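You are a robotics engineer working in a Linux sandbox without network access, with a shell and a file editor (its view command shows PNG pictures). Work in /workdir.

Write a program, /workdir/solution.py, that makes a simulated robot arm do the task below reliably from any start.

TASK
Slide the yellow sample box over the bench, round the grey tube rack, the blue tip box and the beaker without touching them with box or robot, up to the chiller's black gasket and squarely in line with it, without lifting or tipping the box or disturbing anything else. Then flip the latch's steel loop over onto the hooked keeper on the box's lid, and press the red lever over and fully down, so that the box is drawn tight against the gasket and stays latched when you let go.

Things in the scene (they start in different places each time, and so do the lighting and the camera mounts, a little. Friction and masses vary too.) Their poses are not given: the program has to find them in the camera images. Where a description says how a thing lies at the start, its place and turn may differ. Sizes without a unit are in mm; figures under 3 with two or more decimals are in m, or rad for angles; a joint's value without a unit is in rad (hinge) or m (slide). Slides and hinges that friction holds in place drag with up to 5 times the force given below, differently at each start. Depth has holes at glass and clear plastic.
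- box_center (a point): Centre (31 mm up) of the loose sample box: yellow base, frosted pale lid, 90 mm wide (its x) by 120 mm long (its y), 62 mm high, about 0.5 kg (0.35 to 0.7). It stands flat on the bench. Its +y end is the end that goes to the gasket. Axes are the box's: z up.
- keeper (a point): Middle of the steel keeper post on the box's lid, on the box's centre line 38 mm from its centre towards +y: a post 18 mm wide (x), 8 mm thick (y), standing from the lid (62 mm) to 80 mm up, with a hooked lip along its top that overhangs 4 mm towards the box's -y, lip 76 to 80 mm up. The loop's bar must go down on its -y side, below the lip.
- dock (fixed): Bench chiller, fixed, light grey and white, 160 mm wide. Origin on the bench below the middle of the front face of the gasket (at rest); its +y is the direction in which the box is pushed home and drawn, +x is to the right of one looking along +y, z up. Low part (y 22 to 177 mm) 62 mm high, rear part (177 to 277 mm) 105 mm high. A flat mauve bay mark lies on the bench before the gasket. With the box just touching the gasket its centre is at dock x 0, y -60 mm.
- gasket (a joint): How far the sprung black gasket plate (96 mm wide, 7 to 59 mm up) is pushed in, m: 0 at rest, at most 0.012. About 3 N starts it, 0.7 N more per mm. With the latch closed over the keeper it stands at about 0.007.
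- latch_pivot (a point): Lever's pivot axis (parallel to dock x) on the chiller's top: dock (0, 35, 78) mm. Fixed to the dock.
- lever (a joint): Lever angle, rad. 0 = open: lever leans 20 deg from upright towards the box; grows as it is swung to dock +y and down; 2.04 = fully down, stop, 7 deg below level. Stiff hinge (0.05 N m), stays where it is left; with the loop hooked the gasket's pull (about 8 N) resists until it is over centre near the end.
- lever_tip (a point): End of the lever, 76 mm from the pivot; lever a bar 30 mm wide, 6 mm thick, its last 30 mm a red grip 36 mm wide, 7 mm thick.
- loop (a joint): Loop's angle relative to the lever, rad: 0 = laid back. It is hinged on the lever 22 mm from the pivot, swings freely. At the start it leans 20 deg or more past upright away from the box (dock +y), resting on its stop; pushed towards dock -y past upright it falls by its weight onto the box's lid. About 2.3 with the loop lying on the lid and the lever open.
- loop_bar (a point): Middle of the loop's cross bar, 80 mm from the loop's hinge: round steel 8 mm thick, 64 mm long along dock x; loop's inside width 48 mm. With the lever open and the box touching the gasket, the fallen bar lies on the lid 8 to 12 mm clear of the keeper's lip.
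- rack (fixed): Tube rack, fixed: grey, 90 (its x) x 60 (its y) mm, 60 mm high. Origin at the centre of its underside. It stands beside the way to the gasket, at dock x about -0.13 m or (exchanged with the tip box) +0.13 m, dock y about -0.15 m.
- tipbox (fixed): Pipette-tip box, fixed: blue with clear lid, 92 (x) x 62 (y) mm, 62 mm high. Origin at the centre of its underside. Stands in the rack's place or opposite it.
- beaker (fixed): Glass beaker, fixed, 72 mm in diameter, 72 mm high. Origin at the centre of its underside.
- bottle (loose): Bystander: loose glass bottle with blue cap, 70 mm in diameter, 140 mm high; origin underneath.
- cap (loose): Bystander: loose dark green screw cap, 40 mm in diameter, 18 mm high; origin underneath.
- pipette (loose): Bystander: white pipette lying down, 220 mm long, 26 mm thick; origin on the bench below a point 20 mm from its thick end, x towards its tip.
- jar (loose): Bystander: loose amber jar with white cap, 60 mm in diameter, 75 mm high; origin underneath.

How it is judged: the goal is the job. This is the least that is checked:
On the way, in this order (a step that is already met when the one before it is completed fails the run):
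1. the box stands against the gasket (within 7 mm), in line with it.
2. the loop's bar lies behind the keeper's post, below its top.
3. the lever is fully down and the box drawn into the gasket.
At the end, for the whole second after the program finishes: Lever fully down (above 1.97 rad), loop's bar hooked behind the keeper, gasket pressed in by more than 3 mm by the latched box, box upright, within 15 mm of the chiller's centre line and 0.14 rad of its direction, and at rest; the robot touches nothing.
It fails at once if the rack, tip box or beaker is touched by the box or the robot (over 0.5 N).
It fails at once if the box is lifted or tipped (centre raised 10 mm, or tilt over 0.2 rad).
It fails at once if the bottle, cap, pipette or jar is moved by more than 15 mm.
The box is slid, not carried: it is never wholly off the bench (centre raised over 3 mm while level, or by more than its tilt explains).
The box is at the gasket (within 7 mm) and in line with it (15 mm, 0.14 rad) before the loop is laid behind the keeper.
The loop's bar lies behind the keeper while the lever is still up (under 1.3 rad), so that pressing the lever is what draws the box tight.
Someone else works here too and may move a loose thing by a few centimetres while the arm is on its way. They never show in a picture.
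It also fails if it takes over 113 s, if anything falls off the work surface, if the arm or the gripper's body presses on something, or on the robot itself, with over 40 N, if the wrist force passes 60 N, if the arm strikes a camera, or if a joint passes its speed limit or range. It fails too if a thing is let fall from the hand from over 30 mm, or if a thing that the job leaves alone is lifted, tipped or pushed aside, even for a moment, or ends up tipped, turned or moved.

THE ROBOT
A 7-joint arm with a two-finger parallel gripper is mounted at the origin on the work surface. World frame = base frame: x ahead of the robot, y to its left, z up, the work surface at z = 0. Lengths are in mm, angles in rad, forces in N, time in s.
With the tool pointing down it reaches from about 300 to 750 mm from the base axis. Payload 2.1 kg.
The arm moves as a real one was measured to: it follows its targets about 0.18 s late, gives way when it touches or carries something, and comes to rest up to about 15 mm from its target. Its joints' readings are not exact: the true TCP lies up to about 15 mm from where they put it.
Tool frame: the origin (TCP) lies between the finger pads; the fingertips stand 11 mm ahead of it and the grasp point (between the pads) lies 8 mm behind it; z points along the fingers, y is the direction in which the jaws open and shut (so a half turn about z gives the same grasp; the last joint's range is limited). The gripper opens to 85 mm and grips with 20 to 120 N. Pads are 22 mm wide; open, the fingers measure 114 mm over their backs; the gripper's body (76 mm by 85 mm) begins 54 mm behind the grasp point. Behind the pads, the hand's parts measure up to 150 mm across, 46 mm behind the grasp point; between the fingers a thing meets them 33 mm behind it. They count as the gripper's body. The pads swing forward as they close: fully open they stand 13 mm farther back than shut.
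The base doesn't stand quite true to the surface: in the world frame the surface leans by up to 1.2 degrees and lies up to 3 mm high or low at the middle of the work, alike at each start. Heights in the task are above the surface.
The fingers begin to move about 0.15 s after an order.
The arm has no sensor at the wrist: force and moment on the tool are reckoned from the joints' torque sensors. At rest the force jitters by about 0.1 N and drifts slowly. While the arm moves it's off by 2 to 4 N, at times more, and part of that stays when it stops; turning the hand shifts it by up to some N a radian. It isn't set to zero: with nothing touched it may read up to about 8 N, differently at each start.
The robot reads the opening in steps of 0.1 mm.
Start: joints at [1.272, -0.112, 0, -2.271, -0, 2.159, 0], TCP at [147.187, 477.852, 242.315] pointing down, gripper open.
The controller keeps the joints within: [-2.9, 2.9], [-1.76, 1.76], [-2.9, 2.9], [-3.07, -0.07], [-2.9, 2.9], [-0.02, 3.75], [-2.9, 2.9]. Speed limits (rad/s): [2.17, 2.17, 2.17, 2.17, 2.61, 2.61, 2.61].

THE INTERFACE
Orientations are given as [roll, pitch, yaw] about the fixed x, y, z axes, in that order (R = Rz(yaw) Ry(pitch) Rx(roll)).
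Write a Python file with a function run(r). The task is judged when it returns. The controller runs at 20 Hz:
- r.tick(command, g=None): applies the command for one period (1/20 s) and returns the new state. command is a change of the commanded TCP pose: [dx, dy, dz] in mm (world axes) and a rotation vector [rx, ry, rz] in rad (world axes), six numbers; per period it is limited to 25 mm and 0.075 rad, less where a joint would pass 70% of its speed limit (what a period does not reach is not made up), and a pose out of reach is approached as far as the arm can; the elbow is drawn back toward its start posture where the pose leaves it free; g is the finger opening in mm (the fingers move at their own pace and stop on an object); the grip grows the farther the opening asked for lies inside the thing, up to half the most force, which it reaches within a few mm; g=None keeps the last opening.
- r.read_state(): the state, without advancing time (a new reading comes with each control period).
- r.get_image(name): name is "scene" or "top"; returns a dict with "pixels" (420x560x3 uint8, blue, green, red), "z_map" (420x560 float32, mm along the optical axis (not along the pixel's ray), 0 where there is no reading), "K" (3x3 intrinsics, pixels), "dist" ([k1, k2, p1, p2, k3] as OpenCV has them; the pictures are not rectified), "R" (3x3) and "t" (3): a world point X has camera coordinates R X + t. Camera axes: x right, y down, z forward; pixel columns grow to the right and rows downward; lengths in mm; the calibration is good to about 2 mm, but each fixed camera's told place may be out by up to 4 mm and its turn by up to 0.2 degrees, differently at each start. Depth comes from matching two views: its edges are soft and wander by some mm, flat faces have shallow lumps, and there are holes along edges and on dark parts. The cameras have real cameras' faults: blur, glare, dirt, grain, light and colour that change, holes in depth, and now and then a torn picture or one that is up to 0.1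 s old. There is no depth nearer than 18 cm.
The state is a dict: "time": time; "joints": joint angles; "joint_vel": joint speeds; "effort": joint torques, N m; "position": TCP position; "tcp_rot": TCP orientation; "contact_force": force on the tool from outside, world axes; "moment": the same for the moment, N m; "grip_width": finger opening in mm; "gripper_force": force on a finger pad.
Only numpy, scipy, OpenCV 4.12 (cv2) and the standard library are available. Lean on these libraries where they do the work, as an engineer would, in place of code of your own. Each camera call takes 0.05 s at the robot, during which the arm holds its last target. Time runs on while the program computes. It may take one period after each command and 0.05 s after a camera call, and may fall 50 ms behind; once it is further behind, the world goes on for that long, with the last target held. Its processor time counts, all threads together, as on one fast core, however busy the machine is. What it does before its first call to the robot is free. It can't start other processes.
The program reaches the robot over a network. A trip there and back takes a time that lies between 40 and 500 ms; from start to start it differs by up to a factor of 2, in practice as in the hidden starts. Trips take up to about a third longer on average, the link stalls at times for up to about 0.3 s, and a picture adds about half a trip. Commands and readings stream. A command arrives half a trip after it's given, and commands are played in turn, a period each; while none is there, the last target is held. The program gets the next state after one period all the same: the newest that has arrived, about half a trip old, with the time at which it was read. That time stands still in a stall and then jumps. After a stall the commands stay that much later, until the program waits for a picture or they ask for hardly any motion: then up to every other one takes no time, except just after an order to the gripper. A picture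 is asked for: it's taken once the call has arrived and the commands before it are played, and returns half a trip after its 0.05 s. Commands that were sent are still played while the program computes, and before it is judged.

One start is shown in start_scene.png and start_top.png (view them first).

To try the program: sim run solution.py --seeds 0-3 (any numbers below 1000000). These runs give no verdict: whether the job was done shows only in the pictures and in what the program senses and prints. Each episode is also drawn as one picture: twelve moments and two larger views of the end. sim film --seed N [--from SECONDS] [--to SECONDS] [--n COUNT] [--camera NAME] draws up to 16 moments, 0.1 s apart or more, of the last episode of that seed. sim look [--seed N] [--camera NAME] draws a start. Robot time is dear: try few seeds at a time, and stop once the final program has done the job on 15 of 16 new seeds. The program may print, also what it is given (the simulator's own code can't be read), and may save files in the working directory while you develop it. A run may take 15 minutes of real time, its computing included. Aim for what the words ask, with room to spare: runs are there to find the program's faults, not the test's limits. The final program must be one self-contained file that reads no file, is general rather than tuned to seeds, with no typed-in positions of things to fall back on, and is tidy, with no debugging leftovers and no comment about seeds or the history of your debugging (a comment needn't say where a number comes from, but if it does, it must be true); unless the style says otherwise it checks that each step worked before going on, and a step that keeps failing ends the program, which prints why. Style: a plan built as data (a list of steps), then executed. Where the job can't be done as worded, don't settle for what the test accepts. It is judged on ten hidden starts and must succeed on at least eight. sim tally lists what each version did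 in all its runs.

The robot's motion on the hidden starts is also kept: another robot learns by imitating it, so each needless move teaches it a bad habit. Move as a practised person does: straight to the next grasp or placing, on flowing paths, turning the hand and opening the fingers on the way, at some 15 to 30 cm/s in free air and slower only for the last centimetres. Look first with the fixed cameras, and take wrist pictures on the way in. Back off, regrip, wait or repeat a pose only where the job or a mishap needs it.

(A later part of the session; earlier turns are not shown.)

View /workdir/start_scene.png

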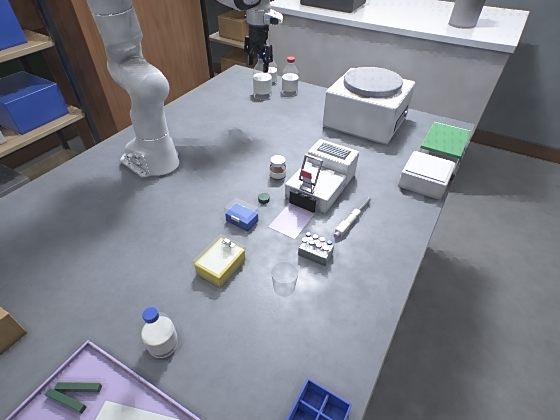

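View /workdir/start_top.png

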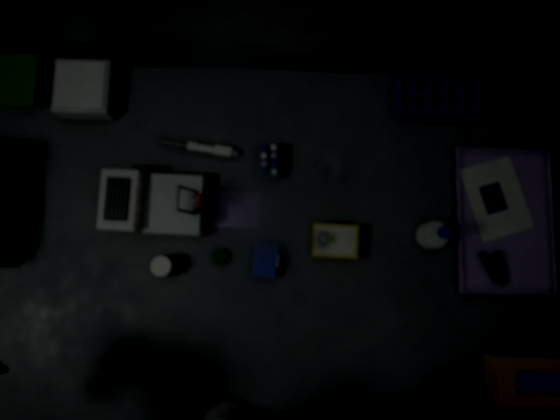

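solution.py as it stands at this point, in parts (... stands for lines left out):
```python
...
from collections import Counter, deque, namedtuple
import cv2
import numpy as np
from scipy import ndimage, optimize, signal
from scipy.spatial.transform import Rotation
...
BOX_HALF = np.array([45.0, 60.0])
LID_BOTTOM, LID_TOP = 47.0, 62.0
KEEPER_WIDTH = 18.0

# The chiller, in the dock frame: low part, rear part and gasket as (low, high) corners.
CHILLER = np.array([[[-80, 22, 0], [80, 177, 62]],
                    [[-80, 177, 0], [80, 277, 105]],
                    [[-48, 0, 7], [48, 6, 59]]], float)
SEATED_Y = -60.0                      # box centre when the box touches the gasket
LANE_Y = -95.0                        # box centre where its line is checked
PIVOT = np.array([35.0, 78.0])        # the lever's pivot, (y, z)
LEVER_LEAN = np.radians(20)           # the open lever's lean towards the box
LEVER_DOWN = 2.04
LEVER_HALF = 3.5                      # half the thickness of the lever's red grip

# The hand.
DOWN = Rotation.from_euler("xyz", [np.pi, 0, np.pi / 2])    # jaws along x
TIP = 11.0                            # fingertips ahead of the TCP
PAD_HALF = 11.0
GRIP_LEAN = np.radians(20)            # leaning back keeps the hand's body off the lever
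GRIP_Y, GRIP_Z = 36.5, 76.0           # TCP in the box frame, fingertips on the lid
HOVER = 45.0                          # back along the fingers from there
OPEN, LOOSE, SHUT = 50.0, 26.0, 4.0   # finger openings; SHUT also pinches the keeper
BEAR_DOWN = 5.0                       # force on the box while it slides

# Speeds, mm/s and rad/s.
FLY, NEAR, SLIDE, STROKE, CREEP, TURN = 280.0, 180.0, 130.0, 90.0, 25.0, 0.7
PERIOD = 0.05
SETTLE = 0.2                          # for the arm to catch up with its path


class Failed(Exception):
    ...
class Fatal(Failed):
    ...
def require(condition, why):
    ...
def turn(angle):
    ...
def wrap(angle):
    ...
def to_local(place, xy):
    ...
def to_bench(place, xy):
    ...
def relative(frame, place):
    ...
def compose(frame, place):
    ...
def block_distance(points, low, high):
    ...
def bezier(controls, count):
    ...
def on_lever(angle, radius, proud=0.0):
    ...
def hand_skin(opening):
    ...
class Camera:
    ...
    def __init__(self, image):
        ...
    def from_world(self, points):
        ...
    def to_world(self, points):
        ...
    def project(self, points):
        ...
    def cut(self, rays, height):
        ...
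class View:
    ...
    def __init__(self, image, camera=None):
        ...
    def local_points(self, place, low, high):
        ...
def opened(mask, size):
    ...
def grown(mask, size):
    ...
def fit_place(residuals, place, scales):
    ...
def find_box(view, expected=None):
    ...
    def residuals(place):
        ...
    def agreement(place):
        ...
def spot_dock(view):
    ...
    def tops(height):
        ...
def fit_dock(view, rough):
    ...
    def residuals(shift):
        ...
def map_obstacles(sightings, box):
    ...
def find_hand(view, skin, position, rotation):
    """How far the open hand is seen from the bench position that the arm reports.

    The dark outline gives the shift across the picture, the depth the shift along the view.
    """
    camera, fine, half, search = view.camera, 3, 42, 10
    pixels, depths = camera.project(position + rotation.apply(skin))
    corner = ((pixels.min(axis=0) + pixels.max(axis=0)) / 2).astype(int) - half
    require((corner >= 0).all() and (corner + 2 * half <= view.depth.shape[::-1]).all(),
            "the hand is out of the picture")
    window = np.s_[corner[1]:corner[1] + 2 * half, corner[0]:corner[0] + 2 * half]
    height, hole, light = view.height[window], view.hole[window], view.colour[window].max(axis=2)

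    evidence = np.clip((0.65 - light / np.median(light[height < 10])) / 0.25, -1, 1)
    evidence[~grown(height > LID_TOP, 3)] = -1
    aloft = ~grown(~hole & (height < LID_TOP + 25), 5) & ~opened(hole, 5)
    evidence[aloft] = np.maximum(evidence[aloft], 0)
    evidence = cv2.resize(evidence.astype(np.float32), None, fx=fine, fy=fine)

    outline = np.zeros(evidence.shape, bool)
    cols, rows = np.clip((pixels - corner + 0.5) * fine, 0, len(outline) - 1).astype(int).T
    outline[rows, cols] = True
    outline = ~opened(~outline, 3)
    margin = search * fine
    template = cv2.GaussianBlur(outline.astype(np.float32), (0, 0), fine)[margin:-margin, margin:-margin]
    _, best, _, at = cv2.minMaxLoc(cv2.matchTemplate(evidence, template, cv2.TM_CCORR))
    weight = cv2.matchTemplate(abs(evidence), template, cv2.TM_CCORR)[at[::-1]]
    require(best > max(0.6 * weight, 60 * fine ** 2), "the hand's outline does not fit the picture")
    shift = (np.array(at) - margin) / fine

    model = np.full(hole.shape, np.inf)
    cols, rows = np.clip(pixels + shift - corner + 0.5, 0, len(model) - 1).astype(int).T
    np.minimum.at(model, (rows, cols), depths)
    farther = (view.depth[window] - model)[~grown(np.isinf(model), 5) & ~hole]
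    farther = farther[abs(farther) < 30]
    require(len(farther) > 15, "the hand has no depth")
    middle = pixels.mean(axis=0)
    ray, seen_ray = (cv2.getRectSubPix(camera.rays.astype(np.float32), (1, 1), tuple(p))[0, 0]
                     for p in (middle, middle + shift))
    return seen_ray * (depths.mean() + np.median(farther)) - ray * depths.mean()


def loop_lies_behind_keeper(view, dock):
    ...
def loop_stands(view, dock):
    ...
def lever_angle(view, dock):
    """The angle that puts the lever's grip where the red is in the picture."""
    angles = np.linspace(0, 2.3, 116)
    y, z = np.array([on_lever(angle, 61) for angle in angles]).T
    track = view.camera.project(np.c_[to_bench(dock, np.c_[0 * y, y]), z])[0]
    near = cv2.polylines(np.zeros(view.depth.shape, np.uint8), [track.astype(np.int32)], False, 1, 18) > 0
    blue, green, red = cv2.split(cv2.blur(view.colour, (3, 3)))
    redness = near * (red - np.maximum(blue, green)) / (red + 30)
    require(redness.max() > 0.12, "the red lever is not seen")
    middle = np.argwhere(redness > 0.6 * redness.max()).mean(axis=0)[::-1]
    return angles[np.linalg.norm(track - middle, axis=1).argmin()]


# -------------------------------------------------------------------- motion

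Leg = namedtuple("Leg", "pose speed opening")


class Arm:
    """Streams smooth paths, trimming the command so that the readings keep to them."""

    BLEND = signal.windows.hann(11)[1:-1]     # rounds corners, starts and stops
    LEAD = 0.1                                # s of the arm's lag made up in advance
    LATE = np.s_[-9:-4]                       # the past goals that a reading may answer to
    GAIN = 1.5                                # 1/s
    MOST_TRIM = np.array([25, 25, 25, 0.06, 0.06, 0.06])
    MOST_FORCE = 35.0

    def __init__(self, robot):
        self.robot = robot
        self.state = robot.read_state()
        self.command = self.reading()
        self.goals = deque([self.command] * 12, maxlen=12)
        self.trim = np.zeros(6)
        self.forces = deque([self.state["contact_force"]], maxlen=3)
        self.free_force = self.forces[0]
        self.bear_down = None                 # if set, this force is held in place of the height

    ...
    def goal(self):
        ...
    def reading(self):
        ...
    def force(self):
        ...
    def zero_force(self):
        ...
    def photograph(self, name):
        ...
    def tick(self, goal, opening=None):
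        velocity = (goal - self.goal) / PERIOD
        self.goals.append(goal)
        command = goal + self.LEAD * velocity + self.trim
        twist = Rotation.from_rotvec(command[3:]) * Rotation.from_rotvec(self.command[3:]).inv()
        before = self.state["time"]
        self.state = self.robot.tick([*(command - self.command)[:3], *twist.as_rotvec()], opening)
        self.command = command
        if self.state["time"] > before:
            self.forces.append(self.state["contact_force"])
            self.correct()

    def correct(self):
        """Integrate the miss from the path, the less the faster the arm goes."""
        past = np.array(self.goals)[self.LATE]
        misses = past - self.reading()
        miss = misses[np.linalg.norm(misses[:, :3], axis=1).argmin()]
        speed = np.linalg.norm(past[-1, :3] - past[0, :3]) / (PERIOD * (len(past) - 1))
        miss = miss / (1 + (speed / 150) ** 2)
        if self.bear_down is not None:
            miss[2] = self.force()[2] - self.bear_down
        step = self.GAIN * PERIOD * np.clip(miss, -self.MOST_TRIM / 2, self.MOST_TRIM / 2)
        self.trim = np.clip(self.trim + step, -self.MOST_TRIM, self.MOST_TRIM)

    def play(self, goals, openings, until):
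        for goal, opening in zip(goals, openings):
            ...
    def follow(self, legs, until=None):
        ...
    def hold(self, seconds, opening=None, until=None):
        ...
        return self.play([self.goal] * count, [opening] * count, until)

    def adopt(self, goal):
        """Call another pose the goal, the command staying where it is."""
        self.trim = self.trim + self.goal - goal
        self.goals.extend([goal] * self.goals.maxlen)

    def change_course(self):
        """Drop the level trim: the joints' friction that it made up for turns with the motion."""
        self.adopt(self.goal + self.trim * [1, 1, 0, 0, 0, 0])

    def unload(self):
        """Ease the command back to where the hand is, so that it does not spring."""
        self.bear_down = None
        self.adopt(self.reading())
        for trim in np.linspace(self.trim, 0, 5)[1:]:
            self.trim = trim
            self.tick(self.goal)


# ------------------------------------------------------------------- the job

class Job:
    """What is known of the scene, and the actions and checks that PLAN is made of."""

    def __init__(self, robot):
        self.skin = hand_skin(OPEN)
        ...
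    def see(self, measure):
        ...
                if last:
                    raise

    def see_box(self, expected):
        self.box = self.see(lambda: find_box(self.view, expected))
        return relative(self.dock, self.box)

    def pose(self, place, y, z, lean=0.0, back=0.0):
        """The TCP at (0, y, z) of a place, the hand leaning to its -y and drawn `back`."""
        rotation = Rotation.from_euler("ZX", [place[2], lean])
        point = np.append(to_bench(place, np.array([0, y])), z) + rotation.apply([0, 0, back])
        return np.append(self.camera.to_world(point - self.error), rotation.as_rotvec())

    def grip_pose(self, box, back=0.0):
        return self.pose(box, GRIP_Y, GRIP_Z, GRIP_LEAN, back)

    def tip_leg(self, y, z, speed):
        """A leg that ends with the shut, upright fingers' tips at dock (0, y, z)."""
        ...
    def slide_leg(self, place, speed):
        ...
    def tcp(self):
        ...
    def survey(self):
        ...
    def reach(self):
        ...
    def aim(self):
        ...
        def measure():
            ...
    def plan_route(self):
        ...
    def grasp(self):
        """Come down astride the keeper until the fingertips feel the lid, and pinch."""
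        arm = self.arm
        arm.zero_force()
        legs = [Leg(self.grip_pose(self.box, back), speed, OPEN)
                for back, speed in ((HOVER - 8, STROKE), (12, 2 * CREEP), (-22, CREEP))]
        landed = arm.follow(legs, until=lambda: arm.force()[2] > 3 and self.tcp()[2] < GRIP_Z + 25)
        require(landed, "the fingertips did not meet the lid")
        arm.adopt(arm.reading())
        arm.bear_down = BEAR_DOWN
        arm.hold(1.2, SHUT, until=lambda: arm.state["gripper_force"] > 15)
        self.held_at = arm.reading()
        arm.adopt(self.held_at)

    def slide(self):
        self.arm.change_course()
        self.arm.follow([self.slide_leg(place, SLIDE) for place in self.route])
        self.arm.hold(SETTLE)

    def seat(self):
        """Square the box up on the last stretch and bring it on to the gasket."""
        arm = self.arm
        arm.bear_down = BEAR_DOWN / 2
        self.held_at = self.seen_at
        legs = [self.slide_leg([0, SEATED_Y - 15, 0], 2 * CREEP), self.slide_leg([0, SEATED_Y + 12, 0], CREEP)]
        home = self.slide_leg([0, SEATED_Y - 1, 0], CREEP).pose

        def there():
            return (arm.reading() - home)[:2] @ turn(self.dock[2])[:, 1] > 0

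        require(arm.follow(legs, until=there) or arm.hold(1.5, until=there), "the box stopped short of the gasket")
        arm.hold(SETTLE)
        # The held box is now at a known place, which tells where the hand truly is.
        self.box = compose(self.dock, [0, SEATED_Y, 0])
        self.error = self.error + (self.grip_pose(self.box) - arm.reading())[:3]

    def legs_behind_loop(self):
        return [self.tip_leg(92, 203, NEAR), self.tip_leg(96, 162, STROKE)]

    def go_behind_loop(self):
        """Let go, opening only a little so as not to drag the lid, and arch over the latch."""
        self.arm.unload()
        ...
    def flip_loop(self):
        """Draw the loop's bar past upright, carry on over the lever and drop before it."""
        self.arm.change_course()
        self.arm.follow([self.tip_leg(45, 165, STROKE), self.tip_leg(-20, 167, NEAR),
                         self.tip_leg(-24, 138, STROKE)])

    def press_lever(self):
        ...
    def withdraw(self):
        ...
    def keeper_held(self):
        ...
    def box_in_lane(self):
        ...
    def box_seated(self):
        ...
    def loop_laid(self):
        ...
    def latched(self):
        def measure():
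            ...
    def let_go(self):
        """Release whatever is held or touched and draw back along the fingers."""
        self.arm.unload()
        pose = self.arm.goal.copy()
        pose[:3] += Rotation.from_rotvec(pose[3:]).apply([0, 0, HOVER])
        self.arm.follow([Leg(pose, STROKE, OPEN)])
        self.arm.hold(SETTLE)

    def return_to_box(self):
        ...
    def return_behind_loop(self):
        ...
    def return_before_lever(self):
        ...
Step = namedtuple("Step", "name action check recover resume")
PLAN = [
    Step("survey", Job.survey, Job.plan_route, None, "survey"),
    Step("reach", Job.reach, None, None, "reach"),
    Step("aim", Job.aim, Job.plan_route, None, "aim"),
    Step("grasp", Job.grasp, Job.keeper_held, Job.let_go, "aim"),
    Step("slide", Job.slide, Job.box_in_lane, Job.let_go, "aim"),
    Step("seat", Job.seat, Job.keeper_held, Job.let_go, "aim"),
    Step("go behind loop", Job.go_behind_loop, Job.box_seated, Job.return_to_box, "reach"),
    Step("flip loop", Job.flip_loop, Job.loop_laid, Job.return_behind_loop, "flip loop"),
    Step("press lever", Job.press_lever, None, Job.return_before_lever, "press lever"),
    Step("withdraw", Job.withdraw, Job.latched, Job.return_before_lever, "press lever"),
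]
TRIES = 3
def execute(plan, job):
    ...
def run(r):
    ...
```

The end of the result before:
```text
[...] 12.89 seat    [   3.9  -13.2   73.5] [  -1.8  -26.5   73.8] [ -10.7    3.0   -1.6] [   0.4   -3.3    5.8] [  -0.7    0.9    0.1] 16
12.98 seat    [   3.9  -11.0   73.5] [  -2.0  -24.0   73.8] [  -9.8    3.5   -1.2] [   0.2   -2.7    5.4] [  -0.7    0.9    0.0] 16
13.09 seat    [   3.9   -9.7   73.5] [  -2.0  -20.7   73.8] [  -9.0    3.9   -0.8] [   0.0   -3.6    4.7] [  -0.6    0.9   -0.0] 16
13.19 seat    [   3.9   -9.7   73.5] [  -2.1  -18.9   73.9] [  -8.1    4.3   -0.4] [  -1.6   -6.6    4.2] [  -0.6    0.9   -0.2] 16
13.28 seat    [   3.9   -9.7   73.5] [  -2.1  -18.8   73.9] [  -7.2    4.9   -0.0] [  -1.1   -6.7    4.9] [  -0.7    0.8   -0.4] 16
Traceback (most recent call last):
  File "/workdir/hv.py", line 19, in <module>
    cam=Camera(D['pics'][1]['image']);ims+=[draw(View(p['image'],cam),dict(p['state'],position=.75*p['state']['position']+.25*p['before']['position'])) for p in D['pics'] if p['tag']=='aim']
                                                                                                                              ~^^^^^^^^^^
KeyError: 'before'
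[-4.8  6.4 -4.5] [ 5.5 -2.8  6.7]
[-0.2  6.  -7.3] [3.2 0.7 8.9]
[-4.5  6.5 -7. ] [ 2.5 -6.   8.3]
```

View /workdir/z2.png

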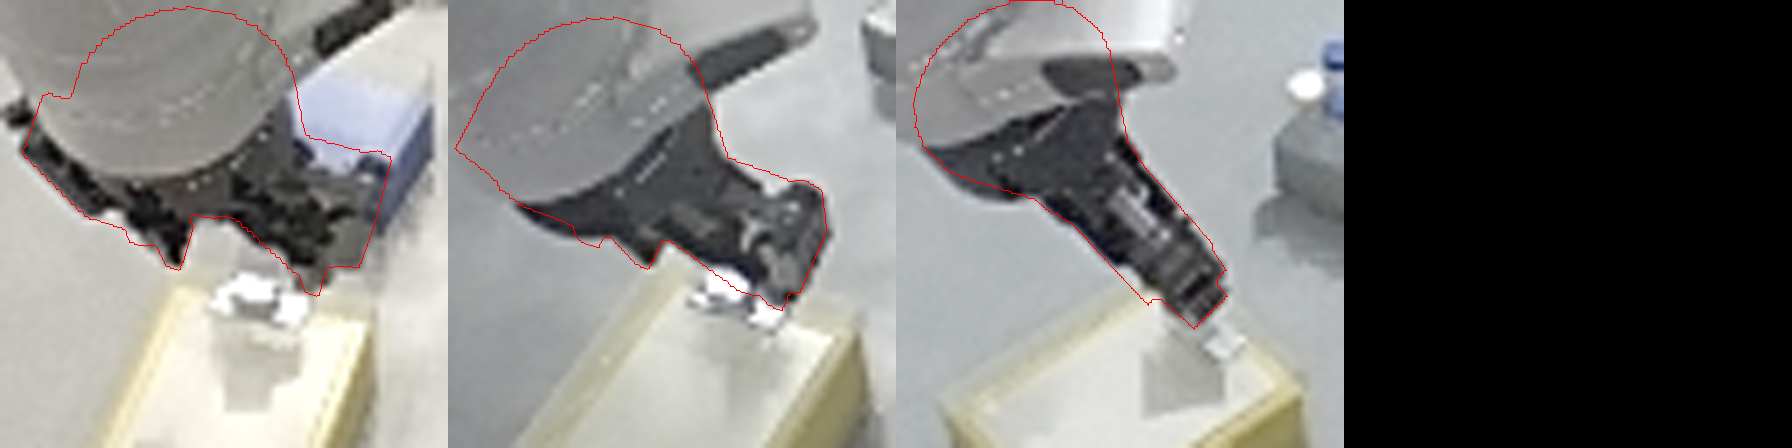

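```bash
cd /workdir; cat > lj.py <<'E'
from solution import *
import pickle,sys
np.set_printoptions(linewidth=220,formatter={'float':lambda x:'%6.1f'%x})
for f in sys.argv[1:]:
  D=pickle.load(open(f,'rb'));L=D['log'];print(f)
  for i,l in enumerate(L):
    if i%4==0 and l['tag'] in('slide','seat'):
        p=L[i-6];print('%5.2f %-5s'%(l['time'],l['tag']),l['position'][:2],(p['goal']+p['trim'])[:3]-l['position'],l['joints']*57.3,l['joint_vel']*57.3)
E
python3 lj.py data/run_101205.pkl data/run_97126.pkl data/run_137792.pkl
```

```text
data/run_101205.pkl
 8.32 slide [ 498.9 -259.6] [  -7.1    1.9  -12.5] [ -27.8   22.0   -6.3 -118.7   29.2  131.2 -129.1] [  -4.9   -0.2    5.2    0.0   -3.2    0.7    2.3]
 8.51 slide [ 498.9 -259.6] [  -8.3    2.6  -10.1] [ -28.6   22.0   -5.4 -118.7   28.6  131.3 -128.7] [  -4.4   -0.2    4.9   -0.1   -3.3    0.7    2.5]
 8.72 slide [ 499.0 -259.1] [   1.0    7.9   -8.2] [ -29.4   22.0   -4.4 -118.7   27.8  131.5 -128.2] [  -3.3   -0.2    5.1    0.2   -5.6   -0.2    2.0]
 8.93 slide [ 505.6 -248.1] [  13.8   11.9   -7.1] [ -29.7   22.1   -2.7 -118.4   26.4  131.5 -127.5] [   0.1    2.3   12.8    4.3   -7.1    0.0    5.5]
 9.12 slide [ 523.3 -227.9] [  15.5    9.8   -6.3] [ -29.3   22.9   -0.3 -117.0   25.1  131.5 -126.4] [   4.3    6.0   10.4    9.5   -6.3   -0.0    4.9]
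 9.32 slide [ 544.0 -207.0] [  14.9    7.2   -6.5] [ -28.3   24.4    1.5 -114.6   23.8  131.0 -125.4] [   5.0    7.8    7.7   12.7   -5.9   -4.1    4.0]
 9.53 slide [ 563.1 -188.6] [  15.0    7.8   -7.1] [ -27.3   26.0    3.0 -111.9   22.7  130.1 -124.6] [   5.2    8.7    6.7   14.1   -5.4   -4.5    4.1]
 9.72 slide [ 580.5 -170.4] [  13.2   10.4   -7.8] [ -26.2   27.6    4.2 -109.3   21.7  129.3 -123.7] [   6.0    7.5    6.0   12.1   -4.3   -3.2    5.3]
 9.92 slide [ 595.7 -149.3] [   8.5   12.6   -8.4] [ -25.0   28.8    5.3 -107.5   21.1  129.0 -122.5] [   6.7    4.0    5.4    6.0   -2.2    0.0    6.7]
10.12 slide [ 604.8 -124.0] [   5.0   12.3   -8.5] [ -23.5   29.2    6.4 -106.9   20.9  129.0 -120.9] [   7.0    0.2    4.7   -0.0   -0.0   -0.1    7.7]
10.32 slide [ 609.9  -98.9] [   2.4   12.8   -9.0] [ -22.1   29.3    7.3 -106.9   20.9  129.0 -119.2] [   7.4    0.2    4.4   -0.0   -0.0    1.5    9.3]
10.53 slide [ 615.7  -74.4] [  -2.6   14.3   -9.2] [ -20.6   29.3    8.1 -107.1   20.9  129.8 -117.2] [   7.5   -0.0    4.5   -1.3   -0.1    5.7    9.8]
10.72 slide [ 621.5  -50.6] [  -8.2   13.1   -9.5] [ -19.1   29.3    9.0 -107.4   20.9  131.0 -115.2] [   7.5   -0.8    4.2   -2.7   -0.0    6.8    9.4]
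11.38 seat  [ 622.5  -30.6] [ -10.1   -0.2   -9.8] [ -17.7   28.5    9.7 -108.9   20.9  133.0 -113.7] [  -0.0   -1.3    0.0   -2.0   -0.0    0.5   -0.0]
11.59 seat  [ 621.4  -30.5] [ -11.5    0.3   -9.3] [ -17.7   28.3    9.7 -109.1   20.9  133.1 -113.7] [  -0.0   -0.2   -0.0   -0.4    0.0    0.2   -0.0]
11.79 seat  [ 620.7  -30.4] [ -14.5    1.0   -8.3] [ -17.7   28.2    9.7 -109.3   20.9  133.2 -113.7] [   0.0   -1.5    0.2   -2.5    0.0    1.0    0.0]
11.98 seat  [ 616.9  -28.0] [ -15.0    5.0   -6.8] [ -17.7   27.7    9.9 -110.2   20.9  133.4 -113.7] [   0.0   -3.6    2.1   -6.0   -0.0    1.4   -0.0]
12.18 seat  [ 611.1  -19.9] [ -13.4    6.3   -5.1] [ -17.5   26.9   10.3 -111.5   20.9  133.8 -113.7] [   2.3   -4.0    1.8   -6.5    0.0    2.0    0.0]
12.39 seat  [ 606.4  -11.7] [ -11.3    5.0   -4.0] [ -17.0   26.2   10.6 -112.6   20.9  134.2 -113.5] [   2.0   -2.7    0.8   -4.4    0.0    2.0    1.6]
12.58 seat  [ 604.0   -7.5] [  -9.7    6.1   -3.3] [ -16.7   25.8   10.7 -113.3   20.9  134.6 -113.2] [   1.4   -1.7    0.4   -2.7   -0.0    1.5    1.8]
12.78 seat  [ 602.6   -3.3] [  -7.9    7.4   -2.7] [ -16.4   25.5   10.8 -113.7   21.0  134.8 -112.8] [   1.8   -1.0    0.4   -1.8    0.8    1.0    1.8]
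12.98 seat  [ 601.9    2.0] [  -6.2    7.7   -2.3] [ -16.0   25.4   10.9 -114.0   21.2  135.0 -112.4] [   2.1   -0.5    0.5   -0.9    1.1    1.0    1.9]
13.19 seat  [ 601.9    7.1] [  -4.7    8.6   -1.9] [ -15.6   25.3   10.9 -114.2   21.3  135.3 -112.0] [   0.4   -0.7   -0.0   -1.4    0.1    1.9    2.2]
data/run_97126.pkl
 8.18 slide [ 551.8 -190.5] [  -7.4    0.4  -11.5] [ -20.4   28.5   -4.6 -106.8   20.5  121.3 -142.9] [  -4.2   -0.1    4.4    0.0   -2.0    0.3    1.1]
 8.38 slide [ 551.8 -190.5] [  -8.4   -0.0  -10.1] [ -21.2   28.5   -3.7 -106.8   20.0  121.4 -142.5] [  -3.4   -0.1    4.0    0.1   -2.7    0.5    1.9]
 8.59 slide [ 551.5 -190.3] [  -6.3    2.3   -9.6] [ -21.9   28.4   -3.0 -106.8   19.4  121.4 -142.2] [  -3.1   -0.1    3.6   -0.0   -2.5   -0.0    1.9]
 8.78 slide [ 552.0 -187.9] [   6.4   13.9   -8.5] [ -22.3   28.4   -2.3 -106.8   19.1  121.4 -141.2] [  -0.5    0.1    4.4    0.1   -0.4   -0.0    9.8]
 9.00 slide [ 561.6 -167.9] [  12.2   15.4   -8.2] [ -22.1   28.4   -0.3 -106.8   19.1  121.9 -137.5] [   3.8    0.3    9.3   -0.0   -0.0    5.4   20.8]
 9.19 slide [ 574.0 -144.1] [  14.8   13.7   -7.6] [ -20.9   28.5    1.1 -106.7   19.1  123.1 -133.4] [   7.2    0.7    6.3    0.7    0.0    6.0   21.0]
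 9.37 slide [ 585.3 -123.7] [  19.1   15.9   -8.0] [ -19.7   28.8    2.1 -106.4   19.1  124.1 -129.8] [   6.6    2.4    5.6    3.4    0.0    4.9   19.6]
 9.58 slide [ 600.3 -100.4] [  18.2   16.0   -8.4] [ -18.3   29.4    3.3 -105.4   19.1  125.2 -125.6] [   6.8    3.5    5.1    4.8   -0.0    5.3   18.6]
 9.79 slide [ 614.1  -76.9] [  15.2   17.6   -8.9] [ -16.8   30.1    4.3 -104.6   19.1  126.3 -121.8] [   7.4    2.6    5.0    3.2    0.0    6.3   17.1]
10.00 slide [ 624.9  -51.0] [  10.4   17.7   -9.1] [ -15.2   30.5    5.4 -104.3   19.3  127.8 -118.6] [   7.7    0.9    4.9   -0.0    1.1    7.1   13.8]
10.20 slide [ 632.0  -25.3] [   5.3   18.4   -9.1] [ -13.6   30.6    6.3 -104.3   19.5  129.1 -116.0] [   7.3    0.9    4.7   -0.1    1.1    5.8   11.2]
10.38 slide [ 636.9   -2.1] [   0.0   21.6   -9.2] [ -12.3   30.8    7.2 -104.3   19.7  130.1 -114.0] [   7.2    0.3    4.7   -1.1    1.3    6.3   10.0]
10.60 slide [ 640.5   26.1] [  -5.3   16.9   -9.2] [ -10.7   30.8    8.2 -104.7   20.0  131.6 -111.9] [   7.3   -0.1    4.7   -1.6    1.2    6.3    9.6]
11.32 seat  [ 641.3   52.3] [  -7.7   -1.1   -9.6] [  -9.3   30.5    9.1 -105.5   20.6  133.2 -110.0] [  -0.0   -0.5    0.0   -0.8    0.3    0.4   -0.0]
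11.54 seat  [ 641.0   52.3] [  -9.8   -0.5   -9.4] [  -9.3   30.5    9.1 -105.6   20.7  133.2 -110.0] [   0.0   -0.0    0.0   -0.0   -0.0    0.0   -0.0]
11.75 seat  [ 640.9   52.3] [ -13.6   -0.8   -8.2] [  -9.3   30.4    9.1 -105.6   20.7  133.3 -110.0] [  -0.0   -0.4   -0.0   -0.7    0.3    0.2   -0.0]
11.94 seat  [ 638.7   52.9] [ -15.9    3.3   -6.4] [  -9.3   30.2    9.2 -106.1   20.7  133.4 -110.0] [  -0.0   -2.5    0.9   -4.2   -0.0    1.3   -0.0]
12.12 seat  [ 634.2   56.9] [ -16.1    7.6   -4.6] [  -9.3   29.6    9.5 -107.1   20.7  133.7 -110.0] [   0.0   -3.7    3.3   -6.4    0.1    2.1   -0.0]
12.30 seat  [ 628.6   64.1] [ -14.4    6.6   -3.2] [  -9.2   28.9   10.1 -108.2   20.7  134.1 -110.0] [   1.0   -3.4    2.4   -5.9   -0.1    2.2   -0.0]
12.54 seat  [ 623.4   70.0] [ -11.5    5.7   -2.4] [  -9.0   28.3   10.4 -109.3   20.7  134.5 -110.0] [   0.6   -1.7    0.5   -2.8   -0.0    1.0   -0.0]
12.75 seat  [ 620.7   72.9] [ -10.2    8.1   -1.6] [  -8.8   28.0   10.5 -109.8   20.7  134.7 -110.0] [   1.3   -1.4    0.5   -2.5    0.3    1.0   -0.0]
12.93 seat  [ 618.7   77.1] [  -8.3    9.4   -1.0] [  -8.5   27.7   10.6 -110.3   20.8  134.9 -109.9] [   2.1   -1.2    0.5   -2.1    0.1    1.4    1.5]
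13.10 seat  [ 617.4   81.7] [  -6.5   10.8   -0.4] [  -8.1   27.5   10.7 -110.5   20.8  135.1 -109.5] [   2.4   -0.7    0.4   -1.2    0.1    1.4    2.4]
data/run_137792.pkl
 8.25 slide [ 479.7 -290.4] [  -5.4    1.5   -5.4] [ -30.2   26.3   -6.9 -110.5   20.4  121.2 -148.0] [  -4.8   -0.2    5.1   -0.0   -2.5    0.0    1.5]
 8.44 slide [ 479.4 -290.1] [  -5.0    1.3   -4.7] [ -31.0   26.3   -6.0 -110.5   19.9  121.2 -147.7] [  -4.2   -0.2    4.6    0.0   -2.7    0.0    2.1]
 8.66 slide [ 481.5 -286.3] [   1.5    5.6   -4.4] [ -31.7   26.2   -4.9 -110.5   19.5  121.2 -146.4] [  -0.6   -0.0    6.3   -0.0    0.0    1.3   11.4]
 8.86 slide [ 495.7 -269.4] [   4.0    7.4   -4.2] [ -31.6   26.2   -2.8 -110.5   19.5  122.1 -143.0] [   2.5    0.1   11.7    0.1    0.0    5.5   20.8]
 9.06 slide [ 513.7 -246.3] [   2.0    4.8   -4.1] [ -30.5   26.2   -1.0 -110.5   19.5  123.3 -138.8] [   6.4    0.0    7.9   -0.3   -0.0    6.2   20.0]
 9.23 slide [ 527.3 -227.7] [   4.5    6.9   -4.4] [ -29.5   26.2    0.3 -110.6   19.5  124.3 -135.4] [   5.6   -0.0    6.8   -0.4    0.0    6.1   18.3]
 9.43 slide [ 540.5 -208.6] [   6.3    8.7   -5.2] [ -28.4   26.2    1.6 -110.7   19.6  125.5 -132.0] [   5.8    0.1    6.3   -0.6    1.0    6.7   17.2]
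 9.66 slide [ 556.7 -183.7] [   3.6    5.8   -6.2] [ -26.9   26.3    3.0 -110.8   20.1  127.2 -128.2] [   6.5    0.2    6.0   -0.9    2.7    7.5   15.5]
 9.86 slide [ 569.3 -160.8] [   1.6    6.6   -6.9] [ -25.6   26.3    4.2 -111.1   20.6  128.8 -125.2] [   6.7   -0.0    5.9   -1.7    2.9    7.9   13.6]
10.06 slide [ 580.5 -137.5] [  -2.4    8.2   -7.5] [ -24.3   26.3    5.4 -111.5   21.2  130.3 -122.7] [   6.4   -0.0    5.9   -1.6    2.8    7.4   11.6]
10.26 slide [ 588.6 -113.1] [  -6.5    9.5   -7.9] [ -23.0   26.1    6.5 -112.1   21.7  131.8 -120.4] [   7.0   -2.2    5.6   -5.0    2.2    7.5   10.9]
10.43 slide [ 592.1  -90.3] [  -8.0   12.9   -7.5] [ -21.7   25.6    7.5 -113.2   22.1  133.1 -118.5] [   7.6   -3.4    5.4   -6.8    2.1    7.6   10.4]
10.66 slide [ 593.8  -60.0] [  -9.2    9.0   -6.9] [ -19.9   24.8    8.7 -114.8   22.5  134.8 -116.2] [   8.2   -3.6    5.0   -7.0    2.0    7.5   10.2]
10.87 slide [ 593.9  -32.0] [  -9.5    5.9   -6.3] [ -18.2   24.1    9.6 -116.2   22.9  136.3 -114.0] [   8.3   -3.1    4.2   -5.9    1.5    6.4    9.7]
11.05 slide [ 592.9  -15.4] [  -9.3   -0.1   -5.8] [ -17.0   23.6   10.1 -117.0   23.1  137.1 -112.8] [   3.0   -1.8    1.0   -3.1    0.7    2.2    2.6]
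11.66 seat  [ 591.6  -13.7] [  -9.2   -1.5   -5.1] [ -16.9   23.4   10.2 -117.4   23.4  137.3 -112.7] [  -0.0   -0.1   -0.0   -0.1    0.1   -0.0   -0.0]
11.86 seat  [ 591.5  -13.7] [ -10.3   -1.6   -4.5] [ -16.9   23.4   10.2 -117.4   23.4  137.3 -112.7] [  -0.0   -0.2   -0.0   -0.3    0.0   -0.0    0.0]
12.06 seat  [ 590.8  -13.3] [  -9.8    2.0   -3.7] [ -16.9   23.3   10.2 -117.5   23.4  137.3 -112.7] [   0.2   -0.6    0.4   -0.8    0.0   -0.0   -0.0]
12.24 seat  [ 589.8   -9.0] [  -7.8    6.7   -2.8] [ -16.7   23.2   10.3 -117.8   23.4  137.3 -112.5] [   3.0   -0.8    1.1   -1.2   -0.0    0.8    2.5]
12.43 seat  [ 589.6    0.2] [  -6.9    5.8   -2.2] [ -16.0   23.1   10.5 -118.0   23.4  137.6 -111.9] [   4.0   -0.5    1.0   -0.9   -0.0    1.4    3.5]
12.65 seat  [ 589.5    7.9] [  -6.4    3.9   -1.6] [ -15.3   23.0   10.7 -118.2   23.4  137.8 -111.3] [   1.8   -0.4    0.3   -0.6    0.0    0.8    1.9]
12.84 seat  [ 589.5   11.5] [  -5.6    5.6   -1.0] [ -15.0   22.9   10.7 -118.2   23.4  138.0 -110.9] [   1.9   -0.2    0.3   -0.3   -0.0    0.8    2.2]
12.96 seat  [ 589.7   14.4] [  -4.7    8.0   -0.6] [ -14.7   22.9   10.8 -118.3   23.4  138.1 -110.7] [   2.3   -0.1    0.4   -0.2    0.0    0.9    2.4]
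13.22 seat  [ 590.5   21.2] [  -4.4    6.9   -0.1] [ -14.1   22.9   10.9 -118.3   23.4  138.4 -110.1] [   1.0   -0.4    0.0   -0.8   -0.1    1.0   -0.1]
```

```bash
cd /workdir; cat > ident3.py <<'E'
import pickle,numpy as np,sys
from scipy.spatial.transform import Rotation as Rot
from scipy import optimize,signal
from solution import DOWN
np.set_printoptions(precision=2,suppress=True,linewidth=200)
S=[]
for f in sys.argv[1:]:
    L=pickle.load(open(f,'rb'))['log'];n=len(L)
    goal=np.array([l['goal'] for l in L]);trim=np.array([l['trim'] for l in L]);trim=np.r_[trim[:1]*0,trim[:-1]]
    tag=np.array([l['tag'] for l in L]);idx=np.arange(n)
    # commands, with jumps at adopt() removed
    base=goal+np.array([l['trim'] for l in L]);dg=np.diff(goal,axis=0,prepend=goal[:1]);db=np.diff(base,axis=0,prepend=base[:1])
    jump=np.linalg.norm((dg-db)[:,:3],axis=1)>1.7;dg[jump]=0
    cmd=base+2*dg
    rd=np.array([l['position'] for l in L]);t=np.array([l['time'] for l in L])
    seg=np.r_[0,np.cumsum(np.diff(t)>.33)];b=np.array([np.median((t-idx*.05)[seg==s]) for s in seg])
    ok=np.isin(tag,['go_behind_loop','flip_loop','press_lever','slide','grasp','seat'])&(idx>np.array([idx[seg==s][0] for s in seg])+8)
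    F=np.array([l['contact_force']-l['f0'] for l in L]);F[np.isin(tag,['go_behind_loop','flip_loop'])]=0
    ok&=np.linalg.norm(F,axis=1)<8;ok[np.where(tag=='go_behind_loop')[0][:18]]=False
    S.append((cmd,goal,dg,rd,t-b,ok,F,tag))
def res(p,show=False,W=269,use=1):
    out=[]
    for i,(cmd,goal,dg,rd,t,ok,F,tag) in enumerate(S):
        idx=np.arange(len(t));k=(t-p[10+i])/.05;I=lambda a:np.array([np.interp(k,idx,c) for c in a.T]).T
        wr=lambda g:g[:,:3]+Rot.from_rotvec(g[:,3:]).apply([0,0,W])
        w=wr(goal);dw=w-wr(goal-dg);a=np.arctan2(w[:,1],w[:,0]);A=Rot.from_euler('z',a)
        d=A.inv().apply(dw);h=np.zeros(3);H=[]
        for x in d: h=np.clip(h+x/abs(p[3]),-1,1);H.append(h)
        pe=A.apply(np.array(H)*p[:3]*use+[p[4],0,p[5]])-F*p[6]
        al=.05/(.05+abs(p[9]));fl=lambda x:signal.lfilter([al],[1,al-1],x-x[0],axis=0)+x[0]
        e=I(fl(cmd[:,:3]-pe))-rd
        if show: print('  rms',np.sqrt((e[ok]**2).mean(0)),'max',abs(e[ok]).max(0),'slide',abs(e[ok&(tag=='slide')]).max(0))
        if show>1 and i==0:
            for j in idx[ok][::5]:print(tag[j],e[j].round(),I(pe)[j].round())
        out.append(e[ok].ravel())
    return np.concatenate(out)
for W,use in((0,0),(0,1),(269,1),(150,1)):
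    s=optimize.least_squares(res,[7,3,4,2,0,2,1,0,0,.1,*[.28]*len(S)],loss='soft_l1',f_scale=3,x_scale=[*[1]*9,.1,*[.1]*len(S)],kwargs=dict(W=W,use=use),diff_step=1e-3);print(W,use,s.x,s.cost);res(s.x,1,W,use)
E
python3 ident3.py data/run_*.pkl
```

```text
0 0 [  7.   -68.26   0.51  32.62   0.43   2.97   1.5   53.88 -76.31   0.04   0.48   0.36   0.42   0.41   0.52] 17935.04712282802
  rms [4.16 4.86 5.7 ] max [11.43 13.3  20.21] slide [11.43  9.86  6.92]
  rms [5.2  3.34 2.48] max [ 9.67 10.02  6.01] slide [8.83 3.11 4.85]
  rms [4.66 2.87 4.07] max [ 9.59  7.54 12.71] slide [9.59 6.35 7.33]
  rms [5.13 3.44 3.82] max [11.51  8.8   7.88] slide [11.35  8.8   7.23]
  rms [5.15 4.45 3.73] max [11.32 10.86 11.19] slide [ 9.21 10.86  7.1 ]
0 1 [ 3.46 -2.14  0.25  1.57  0.23  3.21  1.57 -4.52  4.98  0.04  0.48  0.36  0.42  0.41  0.52] 14627.119078203268
  rms [2.57 4.28 5.38] max [ 7.63 12.4  18.74] slide [7.63 7.35 6.9 ]
  rms [5.36 3.58 2.34] max [12.06 10.62  4.89] slide [12.06  2.63  4.89]
  rms [4.16 2.78 3.74] max [10.39  6.71 10.13] slide [10.39  4.37  7.53]
  rms [3.17 3.36 3.83] max [7.6  7.5  7.82] slide [7.46 7.26 7.38]
  rms [3.18 4.06 3.44] max [ 7.64  8.82 10.79] slide [5.64 8.82 7.17]
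269 1 [   5.06   -2.12    0.97    4.41    1.23    3.45    1.47 -175.02    4.64    0.04    0.48    0.36    0.42    0.41    0.52] 11903.809124935602
  rms [2.87 3.91 5.3 ] max [ 6.78 11.95 18.54] slide [6.78 4.93 6.94]
  rms [2.86 3.54 2.41] max [ 7.71 11.13  5.11] slide [4.53 3.92 4.78]
  rms [2.23 2.73 3.72] max [5.72 6.68 9.7 ] slide [5.72 4.51 7.32]
  rms [2.91 3.27 4.01] max [8.78 8.47 8.12] slide [6.52 5.52 7.52]
  rms [2.39 3.54 3.41] max [ 6.74  7.66 10.69] slide [4.37 6.68 7.1 ]
150 1 [ 4.2  -2.19  0.56  2.59  0.55  3.3   1.54 -8.83 11.97  0.04  0.48  0.37  0.42  0.41  0.52] 13370.577082313168
  rms [2.54 4.14 5.34] max [ 7.06 12.12 18.68] slide [7.06 6.35 6.91]
  rms [4.16 3.53 2.36] max [11.17 10.54  4.91] slide [11.17  2.49  4.89]
  rms [3.14 2.71 3.7 ] max [8.74 6.49 9.76] slide [8.74 3.54 7.47]
  rms [3.46 3.33 3.95] max [7.32 7.83 7.98] slide [6.85 6.49 7.5 ]
  rms [2.69 3.85 3.39] max [ 6.58  7.94 10.7 ] slide [4.5  7.94 7.14]
```

```bash
cd /workdir; python3 - <<'E'
s=open('solution.py').read()
def rep(a,b):
    global s
    assert s.count(a)==1,(s.count(a),a)
    s=s.replace(a,b)
rep("LANE_Y = -95.0 ","LANE_Y = -105.0")
rep("BEAR_DOWN = 5.0                       # force on the box while it slides\n","BEAR_DOWN = 5.0                       # force on the box while it slides\nDEPTH_BIAS = 3.0                      # the slim fingers read about this much too far away\n")
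rep("depths.mean() + np.median(farther))","depths.mean() + np.median(farther) - DEPTH_BIAS)")
rep("    MOST_TRIM = np","""    GIVE = 1.5                                # mm per N
    WRIST = 270.0                             # the wrist lies this far behind the TCP
    DRAG, PLAY = 5.5, 4.0                     # shoulder and elbow friction, as mm; travel to build it up
    MOST_TRIM = np""")
rep("        self.trim = np.zeros(6)\n","        self.trim = np.zeros(6)\n        self.drag = 0.0\n")
rep("""        velocity = (goal - self.goal) / PERIOD
        self.goals.append(goal)
        command = goal + self.LEAD * velocity + self.trim
""","""        \"\"\"Command the goal, with allowance for the arm's lag and for friction as its reach changes.\"\"\"
        was, wrist = (drawn_back(pose, self.WRIST)[:2] for pose in (self.goal, goal))
        outward = wrist / np.linalg.norm(wrist)
        self.drag = np.clip(self.drag + (wrist - was) @ outward / self.PLAY, -1, 1)
        command = goal + (goal - self.goal) * self.LEAD / PERIOD + self.trim
        command[:2] += self.DRAG * self.drag * outward
        self.goals.append(goal)
""")
rep("""        self.trim = np.clip(self.trim + step, -self.MOST_TRIM, self.MOST_TRIM)
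""","""        self.trim = np.clip(self.trim + step, -self.MOST_TRIM, self.MOST_TRIM)
        if self.bear_down is not None:
            self.trim[2] = min(self.trim[2], -self.GIVE * self.bear_down / 2)
""")
a=s.index("    def change_course");b=s.index("# ------------------------------------------------------------------- the job")
s=s[:a]+'''    def unload(self, opening=None, bear_down=None):
        """Ease the command back to where the hand is, so that it does not spring."""
        self.bear_down = bear_down
        self.adopt(self.reading())
        eased = np.array([0, 0, -self.GIVE * (bear_down or 0), 0, 0, 0])
        for trim in np.linspace(self.trim, eased, 5)[1:]:
            self.trim = trim
            self.tick(self.goal, opening)


'''+s[b:]
s=s.replace("        self.arm.change_course()\n","").replace("        arm.change_course()\n","")
rep('''Leg = namedtuple("Leg", "pose speed opening")
''','''Leg = namedtuple("Leg", "pose speed opening")


def drawn_back(pose, distance):
    """The pose moved backwards along the fingers."""
    return np.append(pose[:3] + Rotation.from_rotvec(pose[3:]).apply([0, 0, distance]), pose[3:])
''')
rep('''    def pose(self, place, y, z, lean=0.0, back=0.0):
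        """The TCP at (0, y, z) of a place, the hand leaning to its -y and drawn `back`."""
        rotation = Rotation.from_euler("ZX", [place[2], lean])
        point = np.append(to_bench(place, np.array([0, y])), z) + rotation.apply([0, 0, back])
        return np.append(self.camera.to_world(point - self.error), rotation.as_rotvec())
''','''    def pose(self, place, y, z, lean=0.0):
        """The TCP at (0, y, z) of a place, the hand leaning to its -y."""
        point = np.append(to_bench(place, np.array([0, y])), z)
        rotation = Rotation.from_euler("ZX", [place[2], lean])
        return np.append(self.camera.to_world(point - self.error), rotation.as_rotvec())
''')
rep("return self.pose(box, GRIP_Y, GRIP_Z, GRIP_LEAN, back)","return drawn_back(self.pose(box, GRIP_Y, GRIP_Z, GRIP_LEAN), back)")
rep('''        arm.adopt(arm.reading())
        arm.bear_down = BEAR_DOWN
        arm.hold(1.2, SHUT, until=lambda: arm.state["gripper_force"] > 15)
        self.held_at = arm.reading()
        arm.adopt(self.held_at)
''','''        arm.unload(SHUT, BEAR_DOWN)
        arm.hold(1.2, SHUT, until=lambda: arm.state["gripper_force"] > 15)
        # The pinch has drawn the box sideways, to the middle of the jaws.
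        aside = to_local(relative(self.dock, self.box), self.tcp()[:2])[0]
        self.box = compose(self.box, [aside, 0, 0])
        self.held_at = arm.reading()
        arm.adopt(self.held_at)
''')
a=s.index("        arm.bear_down = BEAR_DOWN / 2");b=s.index("    def legs_behind_loop")
s=s[:a]+'''        self.held_at = self.seen_at
        arm.adopt(self.held_at)
        # Where the held box was seen also tells where the hand truly is.
        self.error = self.error + (self.grip_pose(self.box) - self.held_at)[:3]
        legs = [self.slide_leg([0, SEATED_Y - 18, 0], 2 * CREEP), self.slide_leg([0, SEATED_Y + 12, 0], CREEP)]

        def there():
            return self.tcp()[1] - GRIP_Y > SEATED_Y - 1

        require(arm.follow(legs, until=there) or arm.hold(1.5, until=there), "the box stopped short of the gasket")
        self.box = compose(self.dock, [0, SEATED_Y, 0])

'''+s[b:]
rep('''        pose = self.arm.goal.copy()
        pose[:3] += Rotation.from_rotvec(pose[3:]).apply([0, 0, HOVER])
        self.arm.follow([Leg(pose, STROKE, OPEN)])
''','''        self.arm.follow([Leg(drawn_back(self.arm.goal, HOVER), STROKE, OPEN)])
''')
open('solution.py','w').write(s)
E
sim run rec.py --seeds 9,13,20,21
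```

```text
seed 9: ran (24.6 s, 0.14 s of it while the program computed)
  peaks (forces smoothed over 0.04 s; joint_speed as a share of its limit): {'wrist_N': 20.78, 'joint_speed': 0.48}
  printed:
      4.8 reach           box [ -88.18 -323.01    0.19] tcp [ -89.7 -301.   115.6] err [0. 0. 0.] F [-0.5  1.1 -0.7] w 50.0
      5.4 aim             box [ -88.58 -323.2     0.2 ] tcp [ -88.1 -299.4  110.5] err [-3.7  3.8 -0.4] F [-0.5  1.1 -0.7] w 50.0
      8.0 grasp           box [ -89.95 -323.47    0.2 ] tcp [ -97.9 -283.2   77.5] err [-3.7  3.8 -0.4] F [ 1.1 -1.6  8.6] w 16.2
     11.1 box_in_lane     box [  0.72 -98.     0.03] tcp [  3.6 -56.1  77.6] err [-3.7  3.8 -0.4] F [ 0.5 -3.2  7.6] w 16.2
     12.9 seat            box [  0. -60.   0.] tcp [ -2.6 -24.2  76. ] err [-8.5  0.9 -2.1] F [-0.2 -3.9  5.2] w 16.2
     16.1 box_seated      box [ -2.12 -61.89  -0.05] tcp [ -0.8  98.8 174.6] err [-8.5  0.9 -2.1] F [ 0.4 -0.1  0.4] w 4.0
     18.4 loop_laid       box [ -2.12 -61.89  -0.05] tcp [ -9.3 -31.3 149.7] err [-8.5  0.9 -2.1] F [ 0.3 -1.8  0.6] w 4.0
     21.3 press_lever     box [ -2.12 -61.89  -0.05] tcp [ 7.5 99.9 87.2] err [-8.5  0.9 -2.1] F [-3.6 -1.5  9. ] w 4.0
    lever 1.9799999999999998
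     23.1 latched         box [ -1.65 -53.42  -0.01] tcp [ -2.8  99.2 191. ] err [-8.5  0.9 -2.1] F [ 0.2  1.3 -2.7] w 4.0
    The box is latched.
    saved 97126
seed 13: ran (24.2 s, 0.15 s of it while the program computed)
  peaks (forces smoothed over 0.04 s; joint_speed as a share of its limit): {'wrist_N': 22.49, 'joint_speed': 0.57}
  printed:
      4.8 reach           box [-118.34 -322.91   -0.26] tcp [-112.1 -303.2  115.1] err [0. 0. 0.] F [0.8 0.3 0.3] w 50.0
      5.3 aim             box [-118.35 -322.99   -0.26] tcp [-111.  -297.2  104.8] err [-2.8  4.7 -5.7] F [0.8 0.3 0.3] w 50.0
      7.8 grasp           box [-117.05 -323.34   -0.26] tcp [-106.9 -285.6   75. ] err [-2.8  4.7 -5.7] F [-1.3 -0.7 10.5] w 16.2
     10.9 box_in_lane     box [   0.19 -100.59    0.04] tcp [  3.7 -60.9  75.5] err [-2.8  4.7 -5.7] F [ 0.4 -2.9  7.8] w 16.2
     12.8 seat            box [ -0. -60.   0.] tcp [ -2.5 -22.7  76.3] err [-8.7  3.3 -5.2] F [ 0.2 -3.8  4.5] w 16.2
     15.9 box_seated      box [ -0.87 -61.75  -0.02] tcp [ -2.2 102.3 174.2] err [-8.7  3.3 -5.2] F [0.9 0.2 1.3] w 4.0
     18.1 loop_laid       box [ -0.87 -61.75  -0.02] tcp [ -9.  -27.2 149.8] err [-8.7  3.3 -5.2] F [ 0.5 -1.   0.9] w 4.0
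     21.0 press_lever     box [ -0.87 -61.75  -0.02] tcp [ 4.8 90.4 89.1] err [-8.7  3.3 -5.2] F [-6.1 -3.5 10.4] w 4.0
    lever 2.0199999999999996
     22.8 latched         box [ -0.55 -55.12  -0.02] tcp [ -1.4  89.2 191.1] err [-8.7  3.3 -5.2] F [ 0.8  0.7 -2.6] w 4.0
    The box is latched.
    saved 101205
seed 20: ran (23.57 s, 0.13 s of it while the program computed)
  peaks (forces smoothed over 0.04 s; joint_speed as a share of its limit): {'wrist_N': 17.18, 'joint_speed': 0.57}
  printed:
      4.7 reach           box [-103.65 -373.03    0.23] tcp [-106.  -352.1  114.7] err [0. 0. 0.] F [-1.5 -1.3  1.7] w 50.0
      5.2 aim             box [-103.53 -373.11    0.23] tcp [-103.1 -354.1  104.3] err [-0.5  0.7 -4.8] F [-1.5 -1.3  1.7] w 50.0
      7.6 grasp           box [-104.66 -373.37    0.23] tcp [-114.5 -330.8   75.6] err [-0.5  0.7 -4.8] F [1.  0.5 7.8] w 16.0
     10.8 box_in_lane     box [  -3.8  -112.26    0.04] tcp [ -0.2 -65.3  76.4] err [-0.5  0.7 -4.8] F [ 0.9 -0.8  5.2] w 16.0
     12.9 seat            box [  0. -60.   0.] tcp [ -0.7 -24.   76.1] err [-5.1 -9.9 -5.3] F [ 0.7 -2.2  5.3] w 16.0
     15.9 box_seated      box [ -1.08 -59.69  -0.02] tcp [ -0.7  94.  167.9] err [-5.1 -9.9 -5.3] F [ 0.1  1.9 -0.2] w 4.0
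     17.9 loop_laid       box [ -1.08 -59.69  -0.02] tcp [ -8.  -29.6 150.9] err [-5.1 -9.9 -5.3] F [ 0.5  2.4 -0.7] w 4.0
     20.7 press_lever     box [ -1.08 -59.69  -0.02] tcp [ 4.8 93.9 88. ] err [-5.1 -9.9 -5.3] F [-3.7 -3.1 10. ] w 4.0
    lever 2.0199999999999996
     22.2 latched         box [ -0.84 -52.32  -0.01] tcp [ -1.2  93.3 188.7] err [-5.1 -9.9 -5.3] F [ 0.4 -0.8  0.5] w 4.0
    The box is latched.
    saved 129781
seed 21: ran (24.45 s, 0.15 s of it while the program computed)
  peaks (forces smoothed over 0.04 s; joint_speed as a share of its limit): {'wrist_N': 21.21, 'joint_speed': 0.52}
  printed:
      4.3 reach           box [ -85.71 -321.36   -0.19] tcp [ -82.4 -301.   117.7] err [0. 0. 0.] F [1.  1.  0.8] w 50.0
      5.0 aim             box [ -85.71 -321.36   -0.19] tcp [ -78.5 -297.1  114.6] err [0. 0. 0.] F [1.  1.  0.8] w 50.0
    aim: the yellow box is not seen; trying again
      5.7 aim             box [ -85.71 -321.36   -0.19] tcp [ -78.4 -296.9  114.6] err [0. 0. 0.] F [1.  1.  0.8] w 50.0
    aim: the yellow box is not seen; trying again
      6.1 aim             box [ -85.57 -320.39   -0.19] tcp [ -81.4 -294.   117.2] err [-2.9  3.1  2.6] F [1.  1.  0.8] w 50.0
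      8.7 grasp           box [ -78.99 -321.69   -0.19] tcp [ -71.7 -284.7   77.4] err [-2.9  3.1  2.6] F [-2.  -0.9 11.5] w 16.2
     11.5 box_in_lane     box [  -3.75 -103.83    0.01] tcp [  0.4 -65.9  77.9] err [-2.9  3.1  2.6] F [-0.3 -1.   4.5] w 16.1
     13.4 seat            box [ -0. -60.   0.] tcp [ -1.  -24.3  76.2] err [-7.4  2.5  0.7] F [-0.4 -1.5  4.2] w 16.1
     16.5 box_seated      box [ -1.03 -61.03  -0.02] tcp [ -1.8  94.  168. ] err [-7.4  2.5  0.7] F [ 0.1 -0.3 -0. ] w 4.0
     18.5 loop_laid       box [ -1.03 -61.03  -0.02] tcp [ -6.6 -31.4 151.3] err [-7.4  2.5  0.7] F [-0.2 -0.7  0.2] w 4.0
     21.5 press_lever     box [ -1.03 -61.03  -0.02] tcp [ 4.7 92.  88.6] err [-7.4  2.5  0.7] F [-1.3 -2.  10. ] w 4.0
    lever 2.0199999999999996
     23.1 latched         box [ -0.09 -53.62  -0.01] tcp [  0.2  91.1 188.1] err [-7.4  2.5  0.7] F [-0.4  0.8 -0.5] w 4.0
    The box is latched.
    saved 114574
seed 9 drawn, picture: /workdir/pics/film_30_9.png
seed 13 drawn, picture: /workdir/pics/film_30_13.png
seed 20 drawn, picture: /workdir/pics/film_30_20.png
seed 21 drawn, picture: /workdir/pics/film_30_21.png
4 run
```

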